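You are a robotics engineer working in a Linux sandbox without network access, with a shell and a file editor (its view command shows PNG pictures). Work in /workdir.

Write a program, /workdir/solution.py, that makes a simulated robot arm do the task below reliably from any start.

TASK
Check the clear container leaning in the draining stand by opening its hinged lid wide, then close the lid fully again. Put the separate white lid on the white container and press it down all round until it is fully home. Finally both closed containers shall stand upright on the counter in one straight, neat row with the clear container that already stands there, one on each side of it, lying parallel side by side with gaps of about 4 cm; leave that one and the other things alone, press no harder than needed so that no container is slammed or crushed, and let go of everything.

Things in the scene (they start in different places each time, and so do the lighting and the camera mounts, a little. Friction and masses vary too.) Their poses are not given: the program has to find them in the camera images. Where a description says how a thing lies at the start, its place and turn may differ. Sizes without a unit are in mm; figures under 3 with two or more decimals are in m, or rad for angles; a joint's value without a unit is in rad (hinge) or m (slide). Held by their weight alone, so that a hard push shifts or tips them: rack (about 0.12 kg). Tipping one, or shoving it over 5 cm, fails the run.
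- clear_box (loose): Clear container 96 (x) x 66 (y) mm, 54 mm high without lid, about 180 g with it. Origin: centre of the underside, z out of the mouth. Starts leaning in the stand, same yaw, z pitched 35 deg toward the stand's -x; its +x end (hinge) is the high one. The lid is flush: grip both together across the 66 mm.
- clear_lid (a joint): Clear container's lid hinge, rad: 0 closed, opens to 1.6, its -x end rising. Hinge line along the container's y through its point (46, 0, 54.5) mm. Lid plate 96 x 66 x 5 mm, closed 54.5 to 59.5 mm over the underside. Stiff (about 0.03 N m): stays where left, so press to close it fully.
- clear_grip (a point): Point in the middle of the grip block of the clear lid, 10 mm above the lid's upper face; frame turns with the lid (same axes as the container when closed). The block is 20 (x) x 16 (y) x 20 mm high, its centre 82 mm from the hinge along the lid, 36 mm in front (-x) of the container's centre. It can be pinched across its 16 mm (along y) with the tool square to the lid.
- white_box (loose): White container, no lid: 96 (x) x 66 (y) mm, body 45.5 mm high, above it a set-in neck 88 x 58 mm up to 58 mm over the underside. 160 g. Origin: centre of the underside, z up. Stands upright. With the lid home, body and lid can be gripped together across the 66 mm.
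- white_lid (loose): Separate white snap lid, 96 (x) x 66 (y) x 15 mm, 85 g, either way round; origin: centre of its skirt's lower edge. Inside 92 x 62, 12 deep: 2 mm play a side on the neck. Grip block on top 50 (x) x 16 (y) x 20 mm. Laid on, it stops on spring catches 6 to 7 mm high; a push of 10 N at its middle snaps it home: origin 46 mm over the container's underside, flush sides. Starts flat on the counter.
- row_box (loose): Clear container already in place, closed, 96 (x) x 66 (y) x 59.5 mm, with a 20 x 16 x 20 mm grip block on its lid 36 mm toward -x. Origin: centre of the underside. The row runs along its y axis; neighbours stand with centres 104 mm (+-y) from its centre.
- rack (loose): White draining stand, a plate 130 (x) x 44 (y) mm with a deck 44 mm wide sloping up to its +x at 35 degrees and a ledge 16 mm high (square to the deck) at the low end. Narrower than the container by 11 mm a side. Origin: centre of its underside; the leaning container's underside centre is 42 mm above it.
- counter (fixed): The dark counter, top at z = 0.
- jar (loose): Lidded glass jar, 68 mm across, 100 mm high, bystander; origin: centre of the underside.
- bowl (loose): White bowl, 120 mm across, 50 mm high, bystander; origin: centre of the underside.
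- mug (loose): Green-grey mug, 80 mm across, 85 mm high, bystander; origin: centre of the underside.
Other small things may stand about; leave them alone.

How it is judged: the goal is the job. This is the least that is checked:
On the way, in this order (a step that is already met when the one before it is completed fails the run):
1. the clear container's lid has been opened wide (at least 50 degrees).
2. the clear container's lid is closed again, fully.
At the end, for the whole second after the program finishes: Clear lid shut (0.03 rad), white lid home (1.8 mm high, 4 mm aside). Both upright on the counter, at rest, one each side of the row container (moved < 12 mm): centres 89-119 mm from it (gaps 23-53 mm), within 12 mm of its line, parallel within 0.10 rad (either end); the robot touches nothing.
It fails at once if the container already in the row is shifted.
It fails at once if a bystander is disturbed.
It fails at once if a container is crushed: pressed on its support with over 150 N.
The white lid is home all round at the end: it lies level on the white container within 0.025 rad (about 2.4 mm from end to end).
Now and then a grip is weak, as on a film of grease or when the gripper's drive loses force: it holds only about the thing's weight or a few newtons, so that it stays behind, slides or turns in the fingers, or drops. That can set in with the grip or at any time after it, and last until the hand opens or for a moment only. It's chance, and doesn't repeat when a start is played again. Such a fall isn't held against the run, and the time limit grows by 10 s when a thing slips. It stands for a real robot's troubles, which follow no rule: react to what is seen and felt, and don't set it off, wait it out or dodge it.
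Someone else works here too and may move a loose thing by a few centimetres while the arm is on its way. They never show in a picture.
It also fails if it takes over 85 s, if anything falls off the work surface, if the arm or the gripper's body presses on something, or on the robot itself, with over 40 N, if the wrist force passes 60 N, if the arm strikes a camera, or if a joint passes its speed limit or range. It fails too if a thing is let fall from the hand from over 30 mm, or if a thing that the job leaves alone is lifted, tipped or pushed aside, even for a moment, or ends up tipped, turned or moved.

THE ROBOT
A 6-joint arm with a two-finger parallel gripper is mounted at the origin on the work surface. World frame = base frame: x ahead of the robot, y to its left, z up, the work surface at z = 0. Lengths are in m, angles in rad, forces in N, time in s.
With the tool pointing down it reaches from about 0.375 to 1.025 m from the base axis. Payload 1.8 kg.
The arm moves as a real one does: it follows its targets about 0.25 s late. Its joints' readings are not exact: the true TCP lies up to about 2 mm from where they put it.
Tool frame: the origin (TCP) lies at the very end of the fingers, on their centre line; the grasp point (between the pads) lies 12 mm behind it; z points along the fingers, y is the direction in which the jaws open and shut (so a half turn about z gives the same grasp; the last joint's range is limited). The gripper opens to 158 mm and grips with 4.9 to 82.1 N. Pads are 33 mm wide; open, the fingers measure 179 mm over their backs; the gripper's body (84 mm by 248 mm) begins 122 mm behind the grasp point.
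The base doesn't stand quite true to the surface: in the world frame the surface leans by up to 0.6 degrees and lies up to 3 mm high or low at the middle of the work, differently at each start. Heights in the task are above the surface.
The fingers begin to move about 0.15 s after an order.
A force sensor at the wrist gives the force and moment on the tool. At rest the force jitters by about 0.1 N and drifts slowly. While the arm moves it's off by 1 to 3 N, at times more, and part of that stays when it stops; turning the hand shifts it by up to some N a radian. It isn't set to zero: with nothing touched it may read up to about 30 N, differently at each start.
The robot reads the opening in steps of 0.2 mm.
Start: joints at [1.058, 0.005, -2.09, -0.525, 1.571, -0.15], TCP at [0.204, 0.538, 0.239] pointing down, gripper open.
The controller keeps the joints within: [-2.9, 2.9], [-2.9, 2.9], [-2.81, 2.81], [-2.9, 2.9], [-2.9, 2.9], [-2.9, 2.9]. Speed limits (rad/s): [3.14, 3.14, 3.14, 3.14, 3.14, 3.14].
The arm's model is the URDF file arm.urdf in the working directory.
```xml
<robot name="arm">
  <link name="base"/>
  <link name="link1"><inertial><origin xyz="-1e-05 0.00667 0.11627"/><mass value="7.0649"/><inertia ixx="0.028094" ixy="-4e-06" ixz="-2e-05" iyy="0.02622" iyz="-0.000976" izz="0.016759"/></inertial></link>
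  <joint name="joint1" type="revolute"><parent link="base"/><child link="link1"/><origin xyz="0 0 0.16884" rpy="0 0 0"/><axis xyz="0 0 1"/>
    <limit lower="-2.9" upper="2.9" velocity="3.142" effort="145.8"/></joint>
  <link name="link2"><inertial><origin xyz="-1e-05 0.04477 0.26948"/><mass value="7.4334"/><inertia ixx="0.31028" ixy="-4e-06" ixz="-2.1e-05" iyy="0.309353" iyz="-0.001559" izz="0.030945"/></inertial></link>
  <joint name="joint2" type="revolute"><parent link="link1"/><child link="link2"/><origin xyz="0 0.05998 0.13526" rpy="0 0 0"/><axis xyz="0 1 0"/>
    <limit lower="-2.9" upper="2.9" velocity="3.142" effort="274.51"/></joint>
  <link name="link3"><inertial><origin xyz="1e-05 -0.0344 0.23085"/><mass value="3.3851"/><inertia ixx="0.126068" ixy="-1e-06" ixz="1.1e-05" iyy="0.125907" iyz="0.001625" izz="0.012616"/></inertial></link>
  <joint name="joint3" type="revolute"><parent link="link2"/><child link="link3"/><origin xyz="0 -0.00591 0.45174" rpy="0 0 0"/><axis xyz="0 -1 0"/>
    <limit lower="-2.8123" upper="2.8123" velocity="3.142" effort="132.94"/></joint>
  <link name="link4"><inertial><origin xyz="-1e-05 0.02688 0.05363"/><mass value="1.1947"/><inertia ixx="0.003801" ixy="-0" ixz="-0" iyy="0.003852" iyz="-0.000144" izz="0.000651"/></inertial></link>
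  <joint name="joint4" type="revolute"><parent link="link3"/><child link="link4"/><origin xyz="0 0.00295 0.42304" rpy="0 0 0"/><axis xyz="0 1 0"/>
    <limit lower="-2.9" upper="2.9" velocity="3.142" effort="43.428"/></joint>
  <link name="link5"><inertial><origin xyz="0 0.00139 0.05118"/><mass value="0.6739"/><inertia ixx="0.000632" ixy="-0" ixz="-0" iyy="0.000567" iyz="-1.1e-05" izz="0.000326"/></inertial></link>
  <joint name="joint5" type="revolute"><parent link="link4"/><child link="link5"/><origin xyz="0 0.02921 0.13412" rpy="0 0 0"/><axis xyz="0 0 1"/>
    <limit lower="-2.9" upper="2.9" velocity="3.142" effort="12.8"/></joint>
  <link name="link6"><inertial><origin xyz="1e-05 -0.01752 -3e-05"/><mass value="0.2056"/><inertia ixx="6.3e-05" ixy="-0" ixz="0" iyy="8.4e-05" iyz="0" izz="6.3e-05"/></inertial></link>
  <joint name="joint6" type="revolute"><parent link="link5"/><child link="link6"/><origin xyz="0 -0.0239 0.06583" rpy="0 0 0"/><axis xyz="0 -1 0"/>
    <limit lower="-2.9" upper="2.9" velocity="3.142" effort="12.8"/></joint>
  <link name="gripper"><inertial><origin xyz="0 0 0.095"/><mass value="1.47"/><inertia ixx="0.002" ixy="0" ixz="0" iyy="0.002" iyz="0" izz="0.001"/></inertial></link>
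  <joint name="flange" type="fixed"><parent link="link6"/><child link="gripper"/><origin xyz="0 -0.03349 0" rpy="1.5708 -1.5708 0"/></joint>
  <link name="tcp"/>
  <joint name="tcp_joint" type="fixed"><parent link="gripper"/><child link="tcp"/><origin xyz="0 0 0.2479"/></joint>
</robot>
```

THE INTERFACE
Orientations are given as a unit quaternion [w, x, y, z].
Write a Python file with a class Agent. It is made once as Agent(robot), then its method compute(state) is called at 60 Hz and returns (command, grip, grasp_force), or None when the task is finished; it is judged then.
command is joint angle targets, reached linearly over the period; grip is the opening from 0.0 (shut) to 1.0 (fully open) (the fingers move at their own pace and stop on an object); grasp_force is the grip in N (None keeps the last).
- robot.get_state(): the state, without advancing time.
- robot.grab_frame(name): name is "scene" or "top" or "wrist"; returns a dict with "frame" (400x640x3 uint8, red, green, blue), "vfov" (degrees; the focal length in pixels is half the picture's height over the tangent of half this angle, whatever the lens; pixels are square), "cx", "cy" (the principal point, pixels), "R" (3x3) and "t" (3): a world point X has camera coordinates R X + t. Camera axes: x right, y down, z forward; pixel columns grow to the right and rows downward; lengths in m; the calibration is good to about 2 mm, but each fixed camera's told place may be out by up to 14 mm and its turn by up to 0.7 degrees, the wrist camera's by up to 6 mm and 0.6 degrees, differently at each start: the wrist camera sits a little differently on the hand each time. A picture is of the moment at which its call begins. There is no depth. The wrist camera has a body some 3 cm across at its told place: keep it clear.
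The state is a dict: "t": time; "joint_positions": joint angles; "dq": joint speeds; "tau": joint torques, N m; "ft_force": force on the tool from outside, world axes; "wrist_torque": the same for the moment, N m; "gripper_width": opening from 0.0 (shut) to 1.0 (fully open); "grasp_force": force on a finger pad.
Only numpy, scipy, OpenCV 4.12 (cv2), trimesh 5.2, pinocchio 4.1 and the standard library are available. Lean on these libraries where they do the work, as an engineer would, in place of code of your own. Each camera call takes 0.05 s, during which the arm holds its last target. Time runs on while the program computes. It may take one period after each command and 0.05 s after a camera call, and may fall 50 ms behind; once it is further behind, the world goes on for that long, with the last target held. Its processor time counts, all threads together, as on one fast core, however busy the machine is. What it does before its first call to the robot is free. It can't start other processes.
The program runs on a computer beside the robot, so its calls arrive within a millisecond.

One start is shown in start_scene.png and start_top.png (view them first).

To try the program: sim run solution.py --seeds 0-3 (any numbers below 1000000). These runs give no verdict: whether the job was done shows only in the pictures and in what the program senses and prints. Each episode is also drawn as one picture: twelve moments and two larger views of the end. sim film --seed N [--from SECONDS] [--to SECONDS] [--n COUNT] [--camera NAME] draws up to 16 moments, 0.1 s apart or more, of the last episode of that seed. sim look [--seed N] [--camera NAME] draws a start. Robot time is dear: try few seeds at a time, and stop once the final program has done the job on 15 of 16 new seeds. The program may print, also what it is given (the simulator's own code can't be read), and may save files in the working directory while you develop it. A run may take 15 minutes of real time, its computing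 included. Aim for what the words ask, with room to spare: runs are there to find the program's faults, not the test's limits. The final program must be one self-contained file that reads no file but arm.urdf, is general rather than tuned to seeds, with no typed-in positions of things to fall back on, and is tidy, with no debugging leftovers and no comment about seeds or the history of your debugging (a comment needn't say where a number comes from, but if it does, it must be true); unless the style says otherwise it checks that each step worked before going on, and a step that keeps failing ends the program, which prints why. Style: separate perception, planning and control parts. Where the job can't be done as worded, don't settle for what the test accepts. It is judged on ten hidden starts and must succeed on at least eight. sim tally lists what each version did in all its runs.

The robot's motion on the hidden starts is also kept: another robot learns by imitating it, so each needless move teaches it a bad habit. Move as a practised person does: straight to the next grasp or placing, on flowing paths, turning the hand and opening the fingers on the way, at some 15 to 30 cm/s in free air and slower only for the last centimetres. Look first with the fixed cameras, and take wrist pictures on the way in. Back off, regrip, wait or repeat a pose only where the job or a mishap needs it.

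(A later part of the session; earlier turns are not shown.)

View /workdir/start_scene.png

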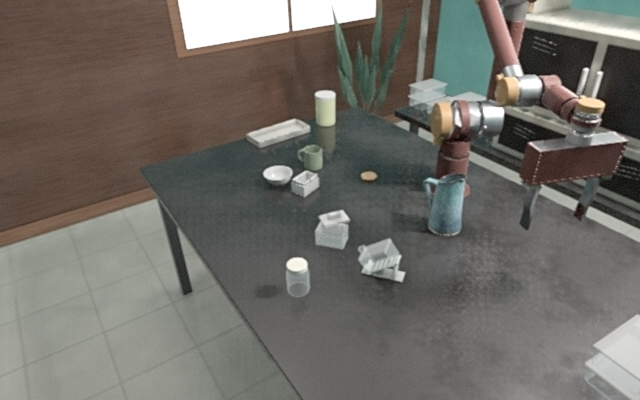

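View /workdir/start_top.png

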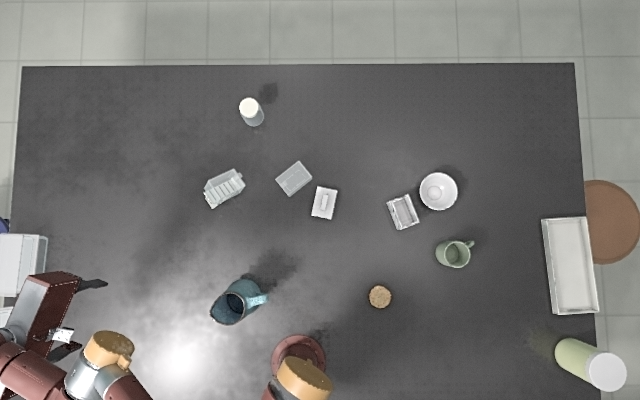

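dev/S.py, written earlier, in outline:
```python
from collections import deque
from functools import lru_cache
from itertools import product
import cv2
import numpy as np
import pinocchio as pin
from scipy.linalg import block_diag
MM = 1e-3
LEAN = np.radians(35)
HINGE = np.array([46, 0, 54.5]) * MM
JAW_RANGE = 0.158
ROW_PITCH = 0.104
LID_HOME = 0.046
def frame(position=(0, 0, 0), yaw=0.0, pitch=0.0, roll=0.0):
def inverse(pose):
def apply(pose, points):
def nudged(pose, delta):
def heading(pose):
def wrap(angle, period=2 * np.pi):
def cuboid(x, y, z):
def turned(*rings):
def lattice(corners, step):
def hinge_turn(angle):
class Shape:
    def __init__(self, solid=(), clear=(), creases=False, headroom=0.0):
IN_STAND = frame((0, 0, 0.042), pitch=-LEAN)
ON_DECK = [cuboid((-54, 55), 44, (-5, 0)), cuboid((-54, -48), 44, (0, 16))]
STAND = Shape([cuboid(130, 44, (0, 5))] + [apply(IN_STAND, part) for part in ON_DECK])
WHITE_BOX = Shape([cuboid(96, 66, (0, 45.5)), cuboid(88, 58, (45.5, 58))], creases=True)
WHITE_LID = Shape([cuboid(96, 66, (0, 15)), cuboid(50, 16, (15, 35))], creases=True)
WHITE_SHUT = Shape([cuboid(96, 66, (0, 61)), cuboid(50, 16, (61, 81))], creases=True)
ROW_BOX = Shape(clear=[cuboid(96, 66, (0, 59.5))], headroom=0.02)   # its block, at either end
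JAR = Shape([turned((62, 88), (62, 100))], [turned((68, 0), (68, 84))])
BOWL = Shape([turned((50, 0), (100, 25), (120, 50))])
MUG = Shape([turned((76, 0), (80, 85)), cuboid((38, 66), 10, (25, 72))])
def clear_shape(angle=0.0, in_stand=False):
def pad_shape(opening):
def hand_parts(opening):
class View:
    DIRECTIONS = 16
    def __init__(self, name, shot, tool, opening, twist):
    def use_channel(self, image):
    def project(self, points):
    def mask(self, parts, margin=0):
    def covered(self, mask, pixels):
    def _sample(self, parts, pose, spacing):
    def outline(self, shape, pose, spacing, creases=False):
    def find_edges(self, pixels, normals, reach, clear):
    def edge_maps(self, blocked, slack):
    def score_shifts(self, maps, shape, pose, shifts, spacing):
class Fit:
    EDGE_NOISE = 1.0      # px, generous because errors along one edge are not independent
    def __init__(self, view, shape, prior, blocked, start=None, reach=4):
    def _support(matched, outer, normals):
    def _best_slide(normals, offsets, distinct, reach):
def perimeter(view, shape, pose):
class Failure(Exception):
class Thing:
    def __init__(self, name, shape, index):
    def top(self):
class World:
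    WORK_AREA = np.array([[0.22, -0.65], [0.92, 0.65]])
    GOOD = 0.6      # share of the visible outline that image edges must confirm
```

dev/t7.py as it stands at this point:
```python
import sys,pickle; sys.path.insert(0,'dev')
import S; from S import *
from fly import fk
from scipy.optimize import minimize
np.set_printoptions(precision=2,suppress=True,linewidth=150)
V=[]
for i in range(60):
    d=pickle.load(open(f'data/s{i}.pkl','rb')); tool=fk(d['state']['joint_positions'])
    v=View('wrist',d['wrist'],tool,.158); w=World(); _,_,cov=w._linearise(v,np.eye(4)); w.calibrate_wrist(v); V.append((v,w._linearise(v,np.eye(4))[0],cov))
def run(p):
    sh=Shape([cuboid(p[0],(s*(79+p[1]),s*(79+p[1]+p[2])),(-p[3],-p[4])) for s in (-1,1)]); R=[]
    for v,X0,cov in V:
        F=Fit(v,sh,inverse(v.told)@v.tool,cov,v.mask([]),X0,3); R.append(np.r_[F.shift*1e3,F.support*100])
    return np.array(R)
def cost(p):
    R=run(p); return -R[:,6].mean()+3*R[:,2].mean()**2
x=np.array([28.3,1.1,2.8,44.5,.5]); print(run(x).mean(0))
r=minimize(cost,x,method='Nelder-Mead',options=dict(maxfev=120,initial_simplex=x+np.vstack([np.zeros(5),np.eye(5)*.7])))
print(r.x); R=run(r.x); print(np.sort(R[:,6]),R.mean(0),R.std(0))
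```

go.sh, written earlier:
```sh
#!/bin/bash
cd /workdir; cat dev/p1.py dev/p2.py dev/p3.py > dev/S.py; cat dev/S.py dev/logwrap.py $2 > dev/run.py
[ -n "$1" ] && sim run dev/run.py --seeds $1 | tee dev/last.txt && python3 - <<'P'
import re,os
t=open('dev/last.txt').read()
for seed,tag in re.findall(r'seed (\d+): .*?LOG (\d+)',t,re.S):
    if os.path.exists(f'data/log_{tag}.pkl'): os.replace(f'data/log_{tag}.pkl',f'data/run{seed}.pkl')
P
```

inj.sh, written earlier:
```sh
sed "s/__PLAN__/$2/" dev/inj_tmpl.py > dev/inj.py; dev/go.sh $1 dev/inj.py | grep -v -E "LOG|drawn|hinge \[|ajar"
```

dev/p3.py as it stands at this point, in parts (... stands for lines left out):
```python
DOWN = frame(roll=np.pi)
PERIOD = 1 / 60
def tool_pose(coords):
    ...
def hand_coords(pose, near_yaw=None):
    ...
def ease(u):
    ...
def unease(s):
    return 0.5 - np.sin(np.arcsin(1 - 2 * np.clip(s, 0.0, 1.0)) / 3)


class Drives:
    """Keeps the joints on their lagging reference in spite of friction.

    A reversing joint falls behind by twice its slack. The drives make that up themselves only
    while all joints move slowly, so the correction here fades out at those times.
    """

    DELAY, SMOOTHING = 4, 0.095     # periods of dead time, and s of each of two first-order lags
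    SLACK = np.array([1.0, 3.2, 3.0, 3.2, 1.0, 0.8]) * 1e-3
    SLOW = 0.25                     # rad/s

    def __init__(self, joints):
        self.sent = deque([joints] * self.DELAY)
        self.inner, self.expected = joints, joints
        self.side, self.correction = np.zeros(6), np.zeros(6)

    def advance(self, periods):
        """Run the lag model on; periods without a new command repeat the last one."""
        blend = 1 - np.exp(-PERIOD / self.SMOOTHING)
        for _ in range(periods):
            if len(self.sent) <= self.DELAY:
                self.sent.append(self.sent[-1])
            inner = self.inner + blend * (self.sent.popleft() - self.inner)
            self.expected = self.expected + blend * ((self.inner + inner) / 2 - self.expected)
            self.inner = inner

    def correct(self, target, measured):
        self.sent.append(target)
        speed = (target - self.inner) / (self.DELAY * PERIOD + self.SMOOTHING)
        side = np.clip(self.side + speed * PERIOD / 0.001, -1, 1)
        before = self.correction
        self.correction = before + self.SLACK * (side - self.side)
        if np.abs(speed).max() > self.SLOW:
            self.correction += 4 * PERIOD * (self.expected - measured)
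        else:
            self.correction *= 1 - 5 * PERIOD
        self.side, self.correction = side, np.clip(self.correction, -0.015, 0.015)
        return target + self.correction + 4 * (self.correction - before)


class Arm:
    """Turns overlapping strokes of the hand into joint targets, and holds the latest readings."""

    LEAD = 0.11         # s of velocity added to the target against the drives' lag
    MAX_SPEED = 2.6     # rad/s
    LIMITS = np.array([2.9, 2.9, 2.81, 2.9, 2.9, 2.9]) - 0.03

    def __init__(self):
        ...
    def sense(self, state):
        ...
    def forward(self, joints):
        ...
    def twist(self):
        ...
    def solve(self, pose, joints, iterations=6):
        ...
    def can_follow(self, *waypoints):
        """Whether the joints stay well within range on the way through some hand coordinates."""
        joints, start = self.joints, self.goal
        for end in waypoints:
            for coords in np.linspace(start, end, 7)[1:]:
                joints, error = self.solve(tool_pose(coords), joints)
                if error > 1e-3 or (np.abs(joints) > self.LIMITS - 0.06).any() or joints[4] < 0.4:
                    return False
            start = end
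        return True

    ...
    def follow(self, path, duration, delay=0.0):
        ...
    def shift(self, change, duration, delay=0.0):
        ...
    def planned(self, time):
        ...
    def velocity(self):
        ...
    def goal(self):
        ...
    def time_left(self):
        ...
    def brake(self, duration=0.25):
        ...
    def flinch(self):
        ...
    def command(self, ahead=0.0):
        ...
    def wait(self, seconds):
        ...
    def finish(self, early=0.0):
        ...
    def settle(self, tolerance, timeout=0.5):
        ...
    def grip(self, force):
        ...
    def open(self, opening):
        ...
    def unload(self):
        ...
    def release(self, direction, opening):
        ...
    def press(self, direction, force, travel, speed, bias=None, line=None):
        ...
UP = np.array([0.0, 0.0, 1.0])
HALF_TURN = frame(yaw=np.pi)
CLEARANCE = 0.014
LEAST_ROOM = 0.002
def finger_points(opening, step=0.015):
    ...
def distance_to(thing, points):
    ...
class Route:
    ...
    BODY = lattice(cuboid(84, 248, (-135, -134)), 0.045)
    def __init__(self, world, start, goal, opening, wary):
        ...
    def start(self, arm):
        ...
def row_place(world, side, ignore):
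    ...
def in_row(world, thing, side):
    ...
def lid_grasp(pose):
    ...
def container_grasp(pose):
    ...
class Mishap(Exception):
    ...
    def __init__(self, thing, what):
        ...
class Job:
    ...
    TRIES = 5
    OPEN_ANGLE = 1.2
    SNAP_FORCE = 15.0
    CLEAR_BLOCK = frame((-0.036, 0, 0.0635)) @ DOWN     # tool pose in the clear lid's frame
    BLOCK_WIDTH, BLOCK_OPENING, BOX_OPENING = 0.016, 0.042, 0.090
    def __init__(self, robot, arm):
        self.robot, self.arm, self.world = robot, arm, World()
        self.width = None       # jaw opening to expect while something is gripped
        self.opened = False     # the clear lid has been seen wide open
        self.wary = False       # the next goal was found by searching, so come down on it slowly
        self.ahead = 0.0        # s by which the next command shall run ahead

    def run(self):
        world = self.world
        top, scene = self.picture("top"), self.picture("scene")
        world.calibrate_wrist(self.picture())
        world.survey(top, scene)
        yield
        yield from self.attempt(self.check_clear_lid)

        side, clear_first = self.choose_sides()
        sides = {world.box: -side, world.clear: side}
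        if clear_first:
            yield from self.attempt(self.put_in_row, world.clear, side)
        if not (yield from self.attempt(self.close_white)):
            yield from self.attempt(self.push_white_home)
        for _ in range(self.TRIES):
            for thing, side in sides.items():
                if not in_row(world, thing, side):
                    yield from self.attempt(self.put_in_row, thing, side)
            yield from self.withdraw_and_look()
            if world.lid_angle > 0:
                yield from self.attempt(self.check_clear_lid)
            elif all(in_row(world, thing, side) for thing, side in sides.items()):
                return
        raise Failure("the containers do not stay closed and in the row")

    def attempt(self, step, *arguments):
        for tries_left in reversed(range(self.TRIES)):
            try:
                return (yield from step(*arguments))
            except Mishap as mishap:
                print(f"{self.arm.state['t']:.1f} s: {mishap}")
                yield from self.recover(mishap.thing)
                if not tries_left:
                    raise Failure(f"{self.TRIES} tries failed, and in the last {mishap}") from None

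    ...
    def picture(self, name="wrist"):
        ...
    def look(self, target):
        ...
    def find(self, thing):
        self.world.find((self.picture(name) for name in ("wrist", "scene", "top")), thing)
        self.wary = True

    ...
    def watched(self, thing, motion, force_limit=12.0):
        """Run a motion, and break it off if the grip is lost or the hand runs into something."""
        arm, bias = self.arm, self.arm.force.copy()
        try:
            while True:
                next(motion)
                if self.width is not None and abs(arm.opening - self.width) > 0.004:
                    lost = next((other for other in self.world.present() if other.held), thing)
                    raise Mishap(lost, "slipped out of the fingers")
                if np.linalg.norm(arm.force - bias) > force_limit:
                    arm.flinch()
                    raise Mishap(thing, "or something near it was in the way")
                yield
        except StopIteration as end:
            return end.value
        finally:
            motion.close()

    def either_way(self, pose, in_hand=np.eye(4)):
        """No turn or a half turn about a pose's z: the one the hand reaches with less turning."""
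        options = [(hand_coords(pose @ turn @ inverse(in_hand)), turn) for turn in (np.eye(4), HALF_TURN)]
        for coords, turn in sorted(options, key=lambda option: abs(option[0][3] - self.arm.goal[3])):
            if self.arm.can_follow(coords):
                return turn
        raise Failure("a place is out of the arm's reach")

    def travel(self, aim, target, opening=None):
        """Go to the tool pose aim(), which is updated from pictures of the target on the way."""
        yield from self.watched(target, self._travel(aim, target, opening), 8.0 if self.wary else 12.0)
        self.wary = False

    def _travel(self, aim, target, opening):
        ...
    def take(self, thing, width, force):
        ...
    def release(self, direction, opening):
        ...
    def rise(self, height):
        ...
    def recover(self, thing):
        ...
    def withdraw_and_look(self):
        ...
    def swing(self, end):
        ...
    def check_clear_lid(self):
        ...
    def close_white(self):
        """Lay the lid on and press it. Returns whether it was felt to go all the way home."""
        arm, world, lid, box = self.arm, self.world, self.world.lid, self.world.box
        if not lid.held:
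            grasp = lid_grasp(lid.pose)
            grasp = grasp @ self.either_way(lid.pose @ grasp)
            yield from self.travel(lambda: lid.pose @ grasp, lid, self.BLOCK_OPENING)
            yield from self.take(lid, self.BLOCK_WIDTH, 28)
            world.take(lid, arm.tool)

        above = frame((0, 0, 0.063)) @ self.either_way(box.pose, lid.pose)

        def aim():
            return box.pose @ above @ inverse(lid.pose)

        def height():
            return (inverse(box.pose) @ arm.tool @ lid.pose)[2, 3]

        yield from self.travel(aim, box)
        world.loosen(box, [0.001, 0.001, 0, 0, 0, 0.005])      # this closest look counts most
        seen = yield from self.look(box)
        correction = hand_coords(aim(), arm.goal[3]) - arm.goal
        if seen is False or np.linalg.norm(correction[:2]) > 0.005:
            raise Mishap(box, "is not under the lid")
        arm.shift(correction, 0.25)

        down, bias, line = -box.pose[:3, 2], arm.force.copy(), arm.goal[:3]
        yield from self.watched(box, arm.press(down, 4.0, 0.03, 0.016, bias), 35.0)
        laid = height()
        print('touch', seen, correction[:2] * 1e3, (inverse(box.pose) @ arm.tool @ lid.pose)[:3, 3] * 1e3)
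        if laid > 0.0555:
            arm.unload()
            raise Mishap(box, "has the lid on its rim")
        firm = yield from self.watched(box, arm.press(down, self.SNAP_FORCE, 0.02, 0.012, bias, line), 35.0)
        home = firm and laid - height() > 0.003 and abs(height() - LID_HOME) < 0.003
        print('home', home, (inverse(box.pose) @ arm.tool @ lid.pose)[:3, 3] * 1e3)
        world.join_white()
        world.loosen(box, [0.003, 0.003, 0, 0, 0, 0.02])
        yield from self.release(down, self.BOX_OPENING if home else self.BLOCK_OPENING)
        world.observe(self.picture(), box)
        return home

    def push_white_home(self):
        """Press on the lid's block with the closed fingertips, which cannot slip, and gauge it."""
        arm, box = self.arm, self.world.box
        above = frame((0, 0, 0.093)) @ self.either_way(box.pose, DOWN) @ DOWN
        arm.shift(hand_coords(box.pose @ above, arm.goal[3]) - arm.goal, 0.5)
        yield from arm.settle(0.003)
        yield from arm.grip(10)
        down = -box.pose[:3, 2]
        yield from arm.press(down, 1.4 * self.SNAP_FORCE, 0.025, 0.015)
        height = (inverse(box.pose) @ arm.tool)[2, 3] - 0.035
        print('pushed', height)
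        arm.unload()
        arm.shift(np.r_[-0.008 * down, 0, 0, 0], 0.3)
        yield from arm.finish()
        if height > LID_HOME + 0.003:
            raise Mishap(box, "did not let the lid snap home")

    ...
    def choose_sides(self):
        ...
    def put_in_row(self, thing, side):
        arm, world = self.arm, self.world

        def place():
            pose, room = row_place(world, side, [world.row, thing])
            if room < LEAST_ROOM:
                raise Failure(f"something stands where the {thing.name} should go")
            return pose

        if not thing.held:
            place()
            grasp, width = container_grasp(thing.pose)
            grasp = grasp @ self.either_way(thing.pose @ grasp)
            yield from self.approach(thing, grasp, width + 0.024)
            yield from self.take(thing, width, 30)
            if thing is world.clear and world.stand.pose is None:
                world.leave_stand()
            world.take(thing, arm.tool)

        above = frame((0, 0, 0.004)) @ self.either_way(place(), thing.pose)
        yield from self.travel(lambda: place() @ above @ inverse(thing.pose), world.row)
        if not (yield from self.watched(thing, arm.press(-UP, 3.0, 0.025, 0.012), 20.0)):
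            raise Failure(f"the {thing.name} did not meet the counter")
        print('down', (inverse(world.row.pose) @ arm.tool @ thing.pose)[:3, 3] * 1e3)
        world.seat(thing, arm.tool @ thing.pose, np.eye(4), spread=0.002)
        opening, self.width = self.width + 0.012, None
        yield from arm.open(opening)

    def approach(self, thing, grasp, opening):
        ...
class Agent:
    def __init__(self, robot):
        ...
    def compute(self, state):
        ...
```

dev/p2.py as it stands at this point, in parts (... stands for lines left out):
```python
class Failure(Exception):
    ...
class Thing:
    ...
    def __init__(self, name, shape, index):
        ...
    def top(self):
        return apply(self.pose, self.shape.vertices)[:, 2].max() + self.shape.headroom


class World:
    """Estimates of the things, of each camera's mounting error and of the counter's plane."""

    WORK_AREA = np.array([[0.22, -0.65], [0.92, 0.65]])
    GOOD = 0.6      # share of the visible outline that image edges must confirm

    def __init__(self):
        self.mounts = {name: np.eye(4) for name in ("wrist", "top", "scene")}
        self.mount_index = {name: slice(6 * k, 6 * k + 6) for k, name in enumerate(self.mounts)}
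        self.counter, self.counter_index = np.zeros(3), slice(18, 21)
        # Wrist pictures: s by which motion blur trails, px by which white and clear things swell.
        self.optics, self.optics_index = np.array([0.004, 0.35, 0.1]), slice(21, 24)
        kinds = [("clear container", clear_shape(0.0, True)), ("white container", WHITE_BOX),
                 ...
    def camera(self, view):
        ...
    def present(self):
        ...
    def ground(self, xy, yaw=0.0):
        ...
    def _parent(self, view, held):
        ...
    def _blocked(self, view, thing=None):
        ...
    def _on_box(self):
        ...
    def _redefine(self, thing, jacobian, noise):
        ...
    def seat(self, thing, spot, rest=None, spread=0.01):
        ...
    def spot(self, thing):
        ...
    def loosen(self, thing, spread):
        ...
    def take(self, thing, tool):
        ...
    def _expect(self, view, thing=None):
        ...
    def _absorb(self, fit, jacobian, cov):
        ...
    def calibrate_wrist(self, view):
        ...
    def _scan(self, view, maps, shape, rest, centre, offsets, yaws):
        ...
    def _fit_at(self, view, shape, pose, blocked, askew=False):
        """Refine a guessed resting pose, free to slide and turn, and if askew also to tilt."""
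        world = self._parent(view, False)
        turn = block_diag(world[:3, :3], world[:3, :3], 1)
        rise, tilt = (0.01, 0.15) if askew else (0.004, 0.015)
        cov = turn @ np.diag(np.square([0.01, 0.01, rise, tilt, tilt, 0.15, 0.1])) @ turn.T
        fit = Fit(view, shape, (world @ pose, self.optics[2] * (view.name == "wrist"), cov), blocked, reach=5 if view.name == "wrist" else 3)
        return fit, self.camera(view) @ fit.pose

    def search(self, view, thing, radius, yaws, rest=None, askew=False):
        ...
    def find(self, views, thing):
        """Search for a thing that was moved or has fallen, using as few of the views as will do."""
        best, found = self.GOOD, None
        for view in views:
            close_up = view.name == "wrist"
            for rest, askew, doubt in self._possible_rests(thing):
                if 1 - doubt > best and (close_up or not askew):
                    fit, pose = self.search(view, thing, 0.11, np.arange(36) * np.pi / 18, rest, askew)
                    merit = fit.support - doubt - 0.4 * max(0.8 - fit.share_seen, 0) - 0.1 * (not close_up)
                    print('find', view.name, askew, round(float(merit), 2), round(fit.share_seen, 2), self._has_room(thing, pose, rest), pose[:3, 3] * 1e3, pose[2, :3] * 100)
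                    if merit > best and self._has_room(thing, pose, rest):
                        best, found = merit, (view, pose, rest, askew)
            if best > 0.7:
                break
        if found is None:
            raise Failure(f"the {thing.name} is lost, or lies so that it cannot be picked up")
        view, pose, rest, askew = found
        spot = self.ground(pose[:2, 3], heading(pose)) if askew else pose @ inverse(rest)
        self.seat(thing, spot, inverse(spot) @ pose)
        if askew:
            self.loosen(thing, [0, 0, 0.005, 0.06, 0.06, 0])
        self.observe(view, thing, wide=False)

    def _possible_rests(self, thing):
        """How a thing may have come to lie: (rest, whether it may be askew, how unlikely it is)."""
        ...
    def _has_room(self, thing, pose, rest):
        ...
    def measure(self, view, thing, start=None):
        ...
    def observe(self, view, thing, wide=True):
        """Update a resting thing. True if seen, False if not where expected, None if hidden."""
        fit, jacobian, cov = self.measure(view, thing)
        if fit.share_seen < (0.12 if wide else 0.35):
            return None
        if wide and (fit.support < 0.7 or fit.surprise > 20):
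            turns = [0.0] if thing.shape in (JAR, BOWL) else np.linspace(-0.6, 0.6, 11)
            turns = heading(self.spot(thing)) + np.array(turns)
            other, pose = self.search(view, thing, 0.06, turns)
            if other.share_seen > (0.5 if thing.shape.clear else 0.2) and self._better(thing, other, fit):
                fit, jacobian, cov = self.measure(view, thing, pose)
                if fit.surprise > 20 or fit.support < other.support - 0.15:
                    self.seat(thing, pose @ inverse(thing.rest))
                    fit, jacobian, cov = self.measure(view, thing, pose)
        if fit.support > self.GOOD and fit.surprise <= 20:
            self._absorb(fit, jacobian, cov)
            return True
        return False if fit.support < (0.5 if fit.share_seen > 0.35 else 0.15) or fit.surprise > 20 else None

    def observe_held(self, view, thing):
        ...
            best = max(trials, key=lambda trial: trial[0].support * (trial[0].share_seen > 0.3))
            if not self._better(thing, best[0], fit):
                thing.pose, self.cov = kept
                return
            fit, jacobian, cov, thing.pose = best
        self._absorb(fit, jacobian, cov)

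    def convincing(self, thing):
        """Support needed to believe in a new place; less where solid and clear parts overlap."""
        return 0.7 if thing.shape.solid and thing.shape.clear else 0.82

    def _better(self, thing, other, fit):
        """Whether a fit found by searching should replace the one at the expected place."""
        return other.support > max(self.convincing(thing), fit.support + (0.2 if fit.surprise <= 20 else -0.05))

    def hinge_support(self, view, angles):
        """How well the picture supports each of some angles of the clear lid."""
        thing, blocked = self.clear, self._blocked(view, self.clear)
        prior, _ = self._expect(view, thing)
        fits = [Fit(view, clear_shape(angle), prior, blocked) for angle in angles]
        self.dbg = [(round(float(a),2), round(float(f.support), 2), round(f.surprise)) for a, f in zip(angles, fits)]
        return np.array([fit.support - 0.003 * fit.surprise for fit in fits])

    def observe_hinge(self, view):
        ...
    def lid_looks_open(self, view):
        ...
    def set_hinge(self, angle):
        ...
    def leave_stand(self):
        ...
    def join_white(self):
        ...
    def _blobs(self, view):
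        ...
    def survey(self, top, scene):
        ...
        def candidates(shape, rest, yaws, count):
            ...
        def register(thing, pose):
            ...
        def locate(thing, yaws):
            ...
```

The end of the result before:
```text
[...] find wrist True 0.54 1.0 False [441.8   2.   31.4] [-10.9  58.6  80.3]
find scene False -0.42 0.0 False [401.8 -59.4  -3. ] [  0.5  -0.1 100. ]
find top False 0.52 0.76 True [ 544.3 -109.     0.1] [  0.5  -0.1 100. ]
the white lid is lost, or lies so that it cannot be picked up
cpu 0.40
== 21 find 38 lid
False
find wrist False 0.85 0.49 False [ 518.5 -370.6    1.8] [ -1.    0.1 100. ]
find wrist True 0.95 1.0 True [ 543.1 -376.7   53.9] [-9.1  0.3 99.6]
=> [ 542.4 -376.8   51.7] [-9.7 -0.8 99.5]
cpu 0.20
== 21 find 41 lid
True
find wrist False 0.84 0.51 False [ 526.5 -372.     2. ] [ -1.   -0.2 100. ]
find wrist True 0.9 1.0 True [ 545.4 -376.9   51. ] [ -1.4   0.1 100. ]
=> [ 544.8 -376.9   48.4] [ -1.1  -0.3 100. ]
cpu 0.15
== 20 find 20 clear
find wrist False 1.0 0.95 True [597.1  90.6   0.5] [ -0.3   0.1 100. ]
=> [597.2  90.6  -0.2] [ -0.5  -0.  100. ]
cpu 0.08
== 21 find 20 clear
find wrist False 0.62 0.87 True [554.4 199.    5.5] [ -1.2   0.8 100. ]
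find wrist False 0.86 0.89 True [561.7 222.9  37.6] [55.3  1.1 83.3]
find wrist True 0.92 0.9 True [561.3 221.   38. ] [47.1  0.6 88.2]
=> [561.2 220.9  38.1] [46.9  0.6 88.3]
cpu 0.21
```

```bash
cd /workdir && python3 dev/rep.py 18 ticks 24.3 26.7 8 | cut -c1-150; cat > dev/force_push.py <<'P'
_cw=Job.close_white
def _cw2(s):
    s.SNAP_FORCE=7.0
    r=yield from _cw(s)
    s.SNAP_FORCE=15.0
    return r
Job.close_white=_cw2
P
dev/go.sh 22 dev/force_push.py | grep -v -E "LOG|hinge \[|ajar"
```

```text
24.31 [ 341.2 -310.4   24.4] -0.84 -0.00 err [ 0.8  0.3 -0.3] F [0. 0. 0.] w 42.1 g 0.0 close_white/travel/_travel
24.44 [ 340.6 -310.2   19.7] -0.84 -0.00 err [ 0.3  0.4 -0.4] F [ 0.2  0.6 -0.4] w 42.1 g 0.0 close_white/take/grip/wait
24.57 [ 340.7 -310.4   19.8] -0.84 -0.00 err [0.5 0.1 0.6] F [0.2 0.3 0.3] w 27.7 g 0.0 close_white/take/grip
24.71 [ 340.6 -310.4   19.7] -0.84 -0.00 err [0.3 0.1 0.7] F [ 0.4 -0.1 -0. ] w 16.0 g 28.0 close_white/travel/_travel
24.84 [ 340.6 -310.4   19.7] -0.84 -0.00 err [0.3 0.1 0.4] F [0.2 0.3 0.8] w 16.0 g 28.0 close_white/travel/_travel
24.98 [ 338.8 -308.7   22.9] -0.84 0.00 err [-1.5  1.9 -2.5] F [ 0.3 -0.1 -2.5] w 16.0 g 28.0 close_white/travel/_travel
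25.11 [ 339.1 -309.2   39.1] -0.85 0.00 err [-1.6  0.6 -1.2] F [ 0.7 -0.4 -2. ] w 16.0 g 28.0 close_white/travel/_travel
25.24 [ 341.9 -304.7   61.8] -0.88 -0.00 err [-1.3 -2.   1.1] F [ 0.3 -1.3 -0.4] w 16.0 g 28.0 close_white/travel/_travel
25.43 [ 350.9 -281.6   91.5] -0.97 -0.01 err [ 0.7 -1.6  2.6] F [-0.   0.4 -0.2] w 16.0 g 28.0 close_white/travel/_travel
25.56 [ 358.7 -257.   104.6] -1.06 -0.01 err [ 1.5 -1.3  2.6] F [0.3 0.3 0.1] w 16.0 g 28.0 close_white/travel/_travel
25.69 [ 366.2 -226.2  105.9] -1.18 -0.00 err [0.5 0.2 0.2] F [ 0.9  0.3 -0.2] w 16.0 g 28.0 close_white/travel/_travel
25.88 [ 378.1 -180.3  104.6] -1.35 0.00 err [-0.9  1.2 -1.8] F [-0.4 -1.9 -1.4] w 16.0 g 28.0 close_white/travel/_travel
26.01 [ 387.9 -147.2  104.9] -1.48 0.00 err [-0.7  1.  -1.5] F [ 1.  -0.4 -1.6] w 16.0 g 28.0 close_white/travel/_travel
26.19 [ 401.3 -103.2  105.6] -1.66 0.00 err [-0.3  0.1 -0.8] F [ 0.3 -0.2 -0.3] w 16.0 g 28.0 close_white/travel/_travel
26.32 [408.8 -74.3 105.2] -1.77 0.00 err [-1.   0.1 -1.2] F [-0.1 -0.3  0.1] w 16.0 g 28.0 close_white/travel/_travel
26.51 [418.9 -42.2 106.1] -1.90 0.00 err [ 0.2 -0.5  0.3] F [0.1 0.  0.3] w 19.9 g 0.0 close_white/travel/_travel
26.64 [423.  -26.7 106.9] -1.96 0.01 err [-0.  -0.6 -0.1] F [-0.7  0.2 -0.5] w 3.5 g 0.0 recover/settle/finish
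seed 22: ran (31.26 s, 0.57 s of it while the program computed)
  peaks (forces smoothed over 0.04 s; joint_speed as a share of its limit): {'wrist_N': 23.34, 'joint_speed': 0.49}
  printed:
    down [  -1.3 -104.3    0.4]
    touch True [ 0.2 -0. ] [-0.6 -1.2 50.9]
    home False [-0.5 -1.5 50.5]
    pushed 0.04653536659427497
    down [ -1.5 104.9  -0.2]
seed 22 drawn, picture: /workdir/pics/film_90_22.png
1 run
```

```bash
cd /workdir && bash dev/inj.sh 18 "{'white lid':(1.68,.2)}"; bash dev/inj.sh 20 "{'white lid':(2.1,.2),'clear container':(1.1,.2)}"
```

```text
seed 18: ran (22.64 s, 0.54 s of it while the program computed)
  peaks (forces smoothed over 0.04 s; joint_speed as a share of its limit): {'wrist_N': 5.23, 'joint_speed': 0.52}; upsets: ['white_box was moved 35 mm at 19.4 s']
  printed:
    down [  -0.3 -105.8    1.3]
    20.5 s: the white lid slipped out of the fingers
    find wrist False 0.99 1.0 True [361.1 -63.8   3.9] [  0.8  -0.4 100. ]
    Stopped: a place is out of the arm's reach.
1 run
seed 20: ran (38.26 s, 0.71 s of it while the program computed)
  peaks (forces smoothed over 0.04 s; joint_speed as a share of its limit): {'wrist_N': 18.57, 'joint_speed': 0.43}; upsets: ['white_box was moved 26 mm at 23.8 s']
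  printed:
    12.1 s: the clear container slipped out of the fingers
    find wrist False 0.99 0.87 True [597.7 123.6  -1.2] [ -1.1   0.1 100. ]
    find wrist False 0.5 0.84 False [601.7 116.2  28.8] [57.8  4.7 81.4]
    down [   1.1 -105.2    0.2]
    touch True [0.1 0.2] [ 0.8 -1.5 61.8]
    25.7 s: the white container has the lid on its rim
    find wrist False 0.99 0.78 True [ 421.5 -300.2    6.6] [ -2.6  -1.7 100. ]
    touch True [-0. -0.] [ 1.1 -1.3 51.2]
    home True [ 0.4 -0.4 46. ]
    down [  1.  103.4   0.7]
1 run
```

```bash
cd /workdir && cat > dev/t7.py <<'P'
import sys; sys.path.insert(0,'dev')
from S import *
np.set_printoptions(precision=2,suppress=True,linewidth=150)
A=Arm(); q0=np.array([1.058, 0.005, -2.09, -0.525, 1.571, -0.15])
for z in (0.02,0.1,0.15):
  q=q0
  for s in np.linspace(0,1,10): q,e=A.solve(tool_pose(np.r_[0.57*np.cos(1.2*(1-s)),0.57*np.sin(1.2*(1-s)),z,1.2*(1-s),0,0]),q,20)
  for r in np.arange(.42,.24,-.02):
    q,e=A.solve(tool_pose(np.r_[r,0,z,0,0,0]),q,20); print(z,round(r,2),q,e<1e-3)
P
python3 dev/t7.py; python3 dev/rep.py 18 ticks 19.5 23 12 | cut -c1-150; python3 - <<'P'
import pickle,numpy as np
L=pickle.load(open('/workdir/data/run18.pkl','rb')); print(L['ticks'][-1][0]['joint_positions'], [None if t[0] is None else np.round(t[0][:3,3],3) for t in L['pics'][-1]['world']['things']])
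P
```

```text
0.02 0.42 [-0.21  0.27 -2.66 -1.36  1.57 -0.21] True
0.02 0.4 [-0.22  0.25 -2.7  -1.39  1.57 -0.22] True
0.02 0.38 [-0.23  0.24 -2.75 -1.42  1.57 -0.23] True
0.02 0.36 [-0.24  0.22 -2.8  -1.45  1.57 -0.24] True
0.02 0.34 [-0.26  0.2  -2.85 -1.48  1.57 -0.26] True
0.02 0.32 [-0.27  0.19 -2.9  -1.52  1.57 -0.27] True
0.02 0.3 [-0.29  0.18 -2.95 -1.56  1.57 -0.29] True
0.02 0.28 [-0.31  0.19 -3.   -1.61  1.57 -0.31] True
0.02 0.26 [-0.34  0.22 -3.05 -1.7   1.57 -0.34] True
0.1 0.42 [-0.21 -0.06 -2.6  -0.97  1.57 -0.21] True
0.1 0.4 [-0.22 -0.11 -2.65 -0.96  1.57 -0.22] True
0.1 0.38 [-0.23 -0.17 -2.69 -0.95  1.57 -0.23] True
0.1 0.36 [-0.24 -0.23 -2.73 -0.93  1.57 -0.24] True
0.1 0.34 [-0.26 -0.31 -2.77 -0.89  1.57 -0.26] True
0.1 0.32 [-0.27 -0.39 -2.81 -0.84  1.57 -0.27] True
0.1 0.3 [-0.29 -0.49 -2.84 -0.78  1.57 -0.29] True
0.1 0.28 [-0.31 -0.62 -2.87 -0.68  1.57 -0.31] True
0.1 0.26 [-0.34 -0.77 -2.9  -0.56  1.57 -0.34] True
0.15 0.42 [-0.21 -0.22 -2.54 -0.76  1.57 -0.21] True
0.15 0.4 [-0.22 -0.28 -2.58 -0.73  1.57 -0.22] True
0.15 0.38 [-0.23 -0.34 -2.62 -0.71  1.57 -0.23] True
0.15 0.36 [-0.24 -0.42 -2.65 -0.67  1.57 -0.24] True
0.15 0.34 [-0.26 -0.5  -2.69 -0.62  1.57 -0.26] True
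0.15 0.32 [-0.27 -0.59 -2.72 -0.56  1.57 -0.27] True
0.15 0.3 [-0.29 -0.69 -2.74 -0.49  1.57 -0.29] True
0.15 0.28 [-0.31 -0.8  -2.77 -0.4   1.57 -0.31] True
0.15 0.26 [-0.34 -0.92 -2.78 -0.29  1.57 -0.34] True
19.50 [ 376.  -188.1  104.5] -1.32 0.00 err [-0.8  1.3 -1.7] F [0. 0. 0.] w 16.0 g 28.0 close_white/travel/_travel
19.70 [ 390.8 -138.3  105.1] -1.51 0.01 err [-0.5  0.9 -1.2] F [-0.7  0.9  1. ] w 16.0 g 28.0 close_white/travel/_travel
19.95 [406.6 -80.6 104.7] -1.75 0.01 err [-1.5  0.  -1.6] F [-0.1  0.3  0.5] w 16.0 g 28.0 close_white/travel/_travel
20.20 [420.6 -37.1 105.7] -1.92 0.01 err [ 0.4 -0.4  0.4] F [-0.4  1.   1.2] w 16.0 g 28.0 close_white/travel/_travel
20.40 [426.5 -20.7  98.9] -1.98 0.01 err [ 1.6 -1.3  1.1] F [0.2 1.6 2. ] w 19.9 g 0.0 close_white/travel/_travel
20.60 [425.7 -17.8  88. ] -1.99 0.01 err [ 0.2 -1.  -0.6] F [-0.7  0.3  0.6] w 0.7 g 0.0 recover/open
20.80 [424.3 -16.5  93.3] -2.00 0.01 err [-1.2  0.2 -1.2] F [-0.8  0.1 -0.4] w 14.6 g 0.0 recover/open
21.00 [427.  -16.5 118.6] -2.00 0.01 err [1.1 0.3 2.4] F [-1.7 -0.   1.5] w 72.6 g 0.0 recover/open
[-0.24776933 -0.14757107 -2.56185283 -0.85312732  1.57904078  1.75043216] [array([ 0.788, -0.07 ,  0.005]), array([0.457, 0.001, 0.002]), array([ 0.361, -0.064,  0.001]), array([ 0.684, -0.062,  0.004]), array([0.415, 0.364, 0.002]), array([0.801, 0.167, 0.005]), array([ 0.543, -0.388,  0.002]), array([ 0.363, -0.466, -0.   ])]
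```

```bash
cd /workdir && python3 - <<'P'
q=open('dev/p3.py').read()
q=q.replace('''    LIMITS = np.array([2.9, 2.9, 2.81, 2.9, 2.9, 2.9]) - 0.03
''','''    LIMITS = np.array([2.87, 2.87, 2.80, 2.87, 2.87, 2.87])
    ROOM = np.array([0.06, 0.06, 0.02, 0.06, 0.06, 0.06])      # kept from the limits when planning
''')
q=q.replace("(np.abs(joints) > self.LIMITS - 0.06).any()","(np.abs(joints) > self.LIMITS - self.ROOM).any()")
old=q[q.index("    def either_way("):q.index("    def travel(self")]
q=q.replace(old,'''    def choose(self, pose, options, in_hand=np.eye(4)):
        """The first reachable of some frames relative to a pose, turned half round if that is nearer."""
        for option in options:
            ways = [(hand_coords(pose @ way @ inverse(in_hand)), way) for way in (option, option @ HALF_TURN)]
            for coords, way in sorted(ways, key=lambda way: abs(way[0][3] - self.arm.goal[3])):
                if self.arm.can_follow(coords):
                    return way
        raise Failure("a place is out of the arm's reach")

    def choose_grasp(self, thing, grasp):
        """Close to the base a thing may be in reach only with the hand leaning about the jaws' axis."""
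        return self.choose(thing.pose, [frame(0.016 * abs(lean) * UP) @ grasp @ frame(pitch=lean)
                                        for lean in (0.0, 0.25, -0.25)])

''')
q=q.replace('''            grasp = lid_grasp(lid.pose)
            grasp = grasp @ self.either_way(lid.pose @ grasp)
''','''            grasp = self.choose_grasp(lid, lid_grasp(lid.pose))
''')
q=q.replace("above = frame((0, 0, 0.063)) @ self.either_way(box.pose, lid.pose)","above = self.choose(box.pose, [frame(0.063 * UP)], lid.pose)")
q=q.replace("above = frame((0, 0, 0.093)) @ self.either_way(box.pose, DOWN) @ DOWN","above = self.choose(box.pose, [frame(0.093 * UP) @ DOWN])")
q=q.replace('''            grasp = grasp @ self.either_way(thing.pose @ grasp)
            yield from self.approach(thing, grasp, width + 0.024)''','''            yield from self.approach(thing, self.choose_grasp(thing, grasp), width + 0.024)''')
q=q.replace("above = frame((0, 0, 0.004)) @ self.either_way(place(), thing.pose)","above = self.choose(place(), [frame(0.004 * UP)], thing.pose)")
open('dev/p3.py','w').write(q)
P
grep -n either_way dev/p3.py; bash dev/inj.sh 18 "{'white lid':(1.55,.2)}"
```

```text
seed 18: ran (22.88 s, 0.73 s of it while the program computed)
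  peaks (forces smoothed over 0.04 s; joint_speed as a share of its limit): {'wrist_N': 5.4, 'joint_speed': 0.52}; upsets: ['white_box was moved 35 mm at 19.5 s']
  printed:
    down [   0.3 -105.6    0.6]
    20.4 s: the white lid slipped out of the fingers
    find wrist False -0.32 0.0 False [455.4   0.1   1.1] [  2.5  -0.9 100. ]
    find wrist True 0.61 1.0 False [455.1  -6.2  36.7] [  4.7 -21.4  97.6]
    find wrist True 0.63 1.0 False [463.    5.1  26. ] [-40.   23.2  88.7]
    find wrist True 0.68 1.01 False [462.    1.   14.4] [22.7  8.9 97. ]
    find scene False -0.42 0.0 False [459.1   4.9   3.9] [  0.8  -0.6 100. ]
    find top False -0.42 0.0 True [347.   48.8   0.8] [ -0.8  -0.6 100. ]
    Stopped: the white lid is lost, or lies so that it cannot be picked up.
1 run
```

```bash
cd /workdir && python3 - <<'P'
import pickle
L=pickle.load(open('data/run18.pkl','rb')); print([(i,p['name'][0],round(p['st']['t'],1)) for i,p in enumerate(L['pics'])][-7:])
n=len(L['pics']); open('/tmp/idx','w').write(' '.join(map(str,[n-5,n-3,n-2,n-1])))
P
FULL=1 python3 dev/rep.py 18 pics $(cat /tmp/idx)
```

View /workdir/pics/m.png

```text
[(26, 'w', 19.5), (27, 'w', 19.8), (28, 'w', 20.1), (29, 'w', 21.1), (30, 'w', 21.1), (31, 's', 21.4), (32, 't', 21.5)]
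```

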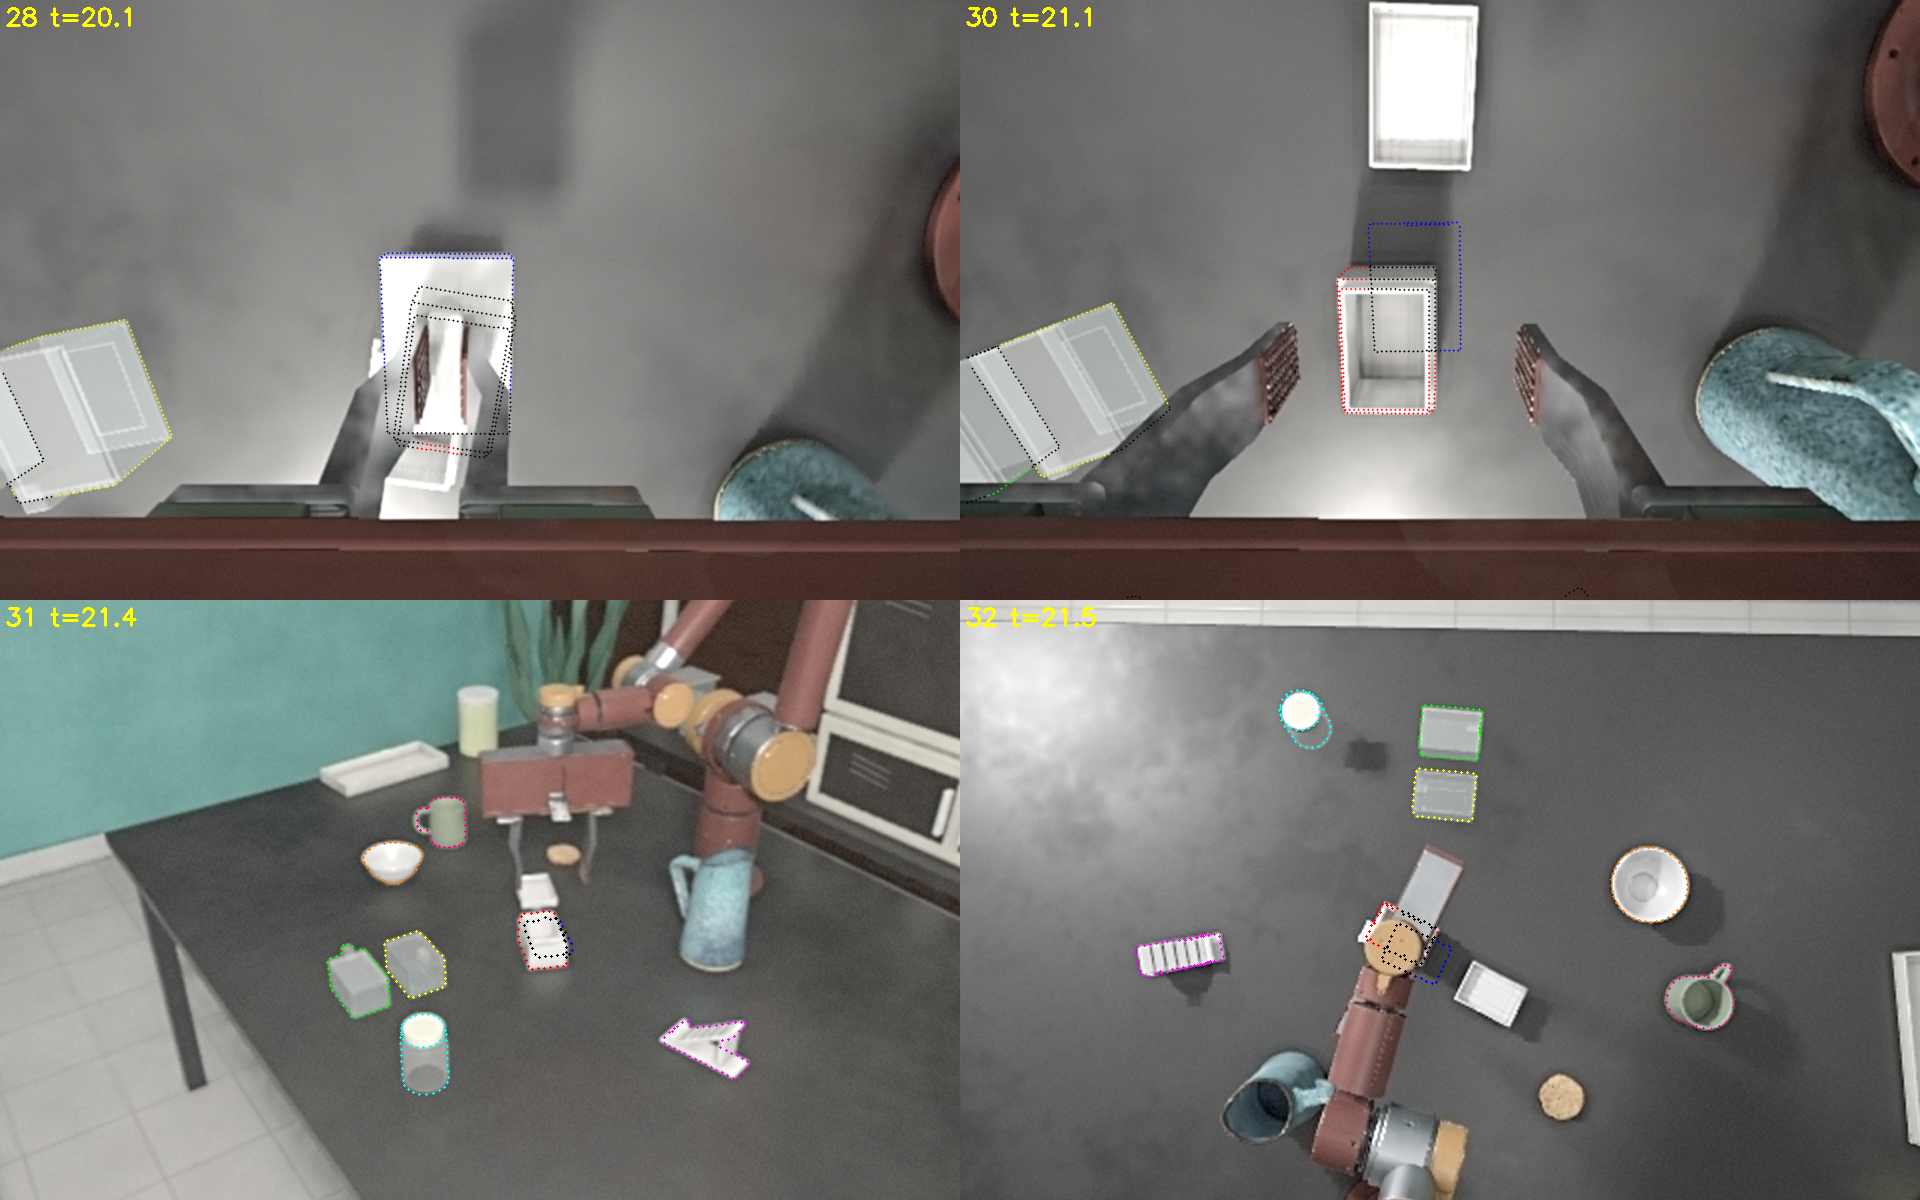

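```bash
cd /workdir && cp dev/p2.py dev/p2_dbg.py && cp dev/p3.py dev/p3_dbg.py && python3 - <<'P'
import re
p=open('dev/p2.py').read()
p=re.sub(r"^ *(print\('|self\.dbg).*\n","",p,flags=re.M)
p=p.replace('''        """Search for a thing that was moved or has fallen, using as few of the views as will do."""
        best, found = self.GOOD, None
        for view in views:
            close_up = view.name == "wrist"
''','''        """Search for a thing that was moved or has fallen. Returns how sure the result is, 0 to 1."""
        best, found, turns = self.GOOD, None, np.arange(36) * np.pi / 18
        for view in views:
            close_up = view.name == "wrist"
''')
p=p.replace("self.search(view, thing, 0.11, np.arange(36) * np.pi / 18, rest, askew)","self.search(view, thing, 0.11 if close_up else 0.18, turns, rest, askew)")
p=p.replace('''        self.observe(view, thing, wide=False)

    def _possible_rests''','''        self.observe(view, thing, wide=False)
        return best

    def _possible_rests''')
p=p.replace('''        fit = Fit(view, shape, (world @ pose, self.optics[2] * (view.name == "wrist"), cov), blocked, reach=5 if view.name == "wrist" else 3)
''','''        swelling, reach = (self.optics[2], 5) if view.name == "wrist" else (0.0, 3)
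        fit = Fit(view, shape, (world @ pose, swelling, cov), blocked, reach=reach)
''')
p=p.replace('''        return False if fit.support < (0.5 if fit.share_seen > 0.35 else 0.15) or fit.surprise > 20 else None
''','''        if fit.support < (0.5 if fit.share_seen > 0.35 else 0.15) or fit.surprise > 20:
            return False
        return None
''')
old=p[p.index("    def convincing("):p.index("    def hinge_support(")]
p=p.replace(old,'''    def _better(self, thing, other, fit):
        """Whether a fit found by searching should replace the one at the expected place."""
        needed = 0.7 if thing.shape.solid and thing.shape.clear else 0.82    # overlapping parts fit less well
        return other.support > max(needed, fit.support + (0.2 if fit.surprise <= 20 else -0.05))

''')
p=p.replace("surprise > 20","surprise > self.ODD").replace("surprise <= 20","surprise <= self.ODD")
p=p.replace('''image edges must confirm
''','''image edges must confirm
    ODD = 20        # squared Mahalanobis distance beyond which a fit contradicts the estimate
''')
open('dev/p2.py','w').write(p)
q=open('dev/p3.py').read()
q=re.sub(r"^ *print\('.*\n","",q,flags=re.M)
q=q.replace('''        self.world.find((self.picture(name) for name in ("wrist", "scene", "top")), thing)
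        self.wary = True
''','''        views = (self.picture(name) for name in ("wrist", "scene", "top"))      # taken only as needed
        self.wary |= self.world.find(views, thing) < 0.9
''')
q=q.replace("# the next goal was found by searching, so come down on it slowly","# the next goal is in doubt, so the hand comes down on it slowly")
q=q.replace('''                    arm.flinch()
''','''                    arm.flinch()
                    self.wary = True
''')
q=q.replace('''            elif all(in_row(world, thing, side) for thing, side in sides.items()):
                return
''','''            elif all(in_row(world, thing, side) for thing, side in sides.items()):
                return self.report(sides)
''')
q=q.replace('''    def attempt(self, step, *arguments):
''','''    def report(self, things):
        for thing in things:
            seen = inverse(self.world.row.pose) @ thing.pose
            print(f"The {thing.name} stands in the row: gap {abs(seen[1, 3]) / MM - 66:.0f} mm, "
                  f"{abs(seen[0, 3]) / MM:.0f} mm off line, turned {abs(wrap(heading(seen), np.pi)):.2f} rad.")

    def attempt(self, step, *arguments):
        """Run a step, and after a mishap recover and run it again."""
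''')
q=q.replace('''        world.join_white()
''','''        if home:
            print(f"The white lid snapped from {laid / MM:.1f} to {height() / MM:.1f} mm.")
        world.join_white()
''')
q=q.replace("laid - height() > 0.003 and","laid - height() > 0.0035 and")
open('dev/p3.py','w').write(q)
P
cat dev/p1.py dev/p2.py dev/p3.py > solution.py; awk 'length>110{print FILENAME": "FNR": "length}' solution.py; grep -n "print\|dbg" solution.py; python3 -m pyflakes solution.py 2>&1 | head; wc -l solution.py; python3 - <<'P'
import re,collections
t=open('/workdir/solution.py').read()
c=collections.Counter(re.findall(r'[A-Za-z_]\w+',t))
print([n for n in re.findall(r'def (\w+)',t)+re.findall(r'^\s*([A-Z_]{3,}) ?[=,]',t,re.M)+re.findall(r'import (\w+)',t) if c[n]<2])
P
```

```text
solution.py: 1186: 111
solution.py: 1321: 111
1185:            print(f"The {thing.name} stands in the row: gap {abs(seen[1, 3]) / MM - 66:.0f} mm, "
1194:                print(f"{self.arm.state['t']:.1f} s: {mishap}")
1432:            print(f"The white lid snapped from {laid / MM:.1f} to {height() / MM:.1f} mm.")
1522:            print(f"Stopped: {failure}.")
1525 solution.py
['compute', 'numpy', 'pinocchio']
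```

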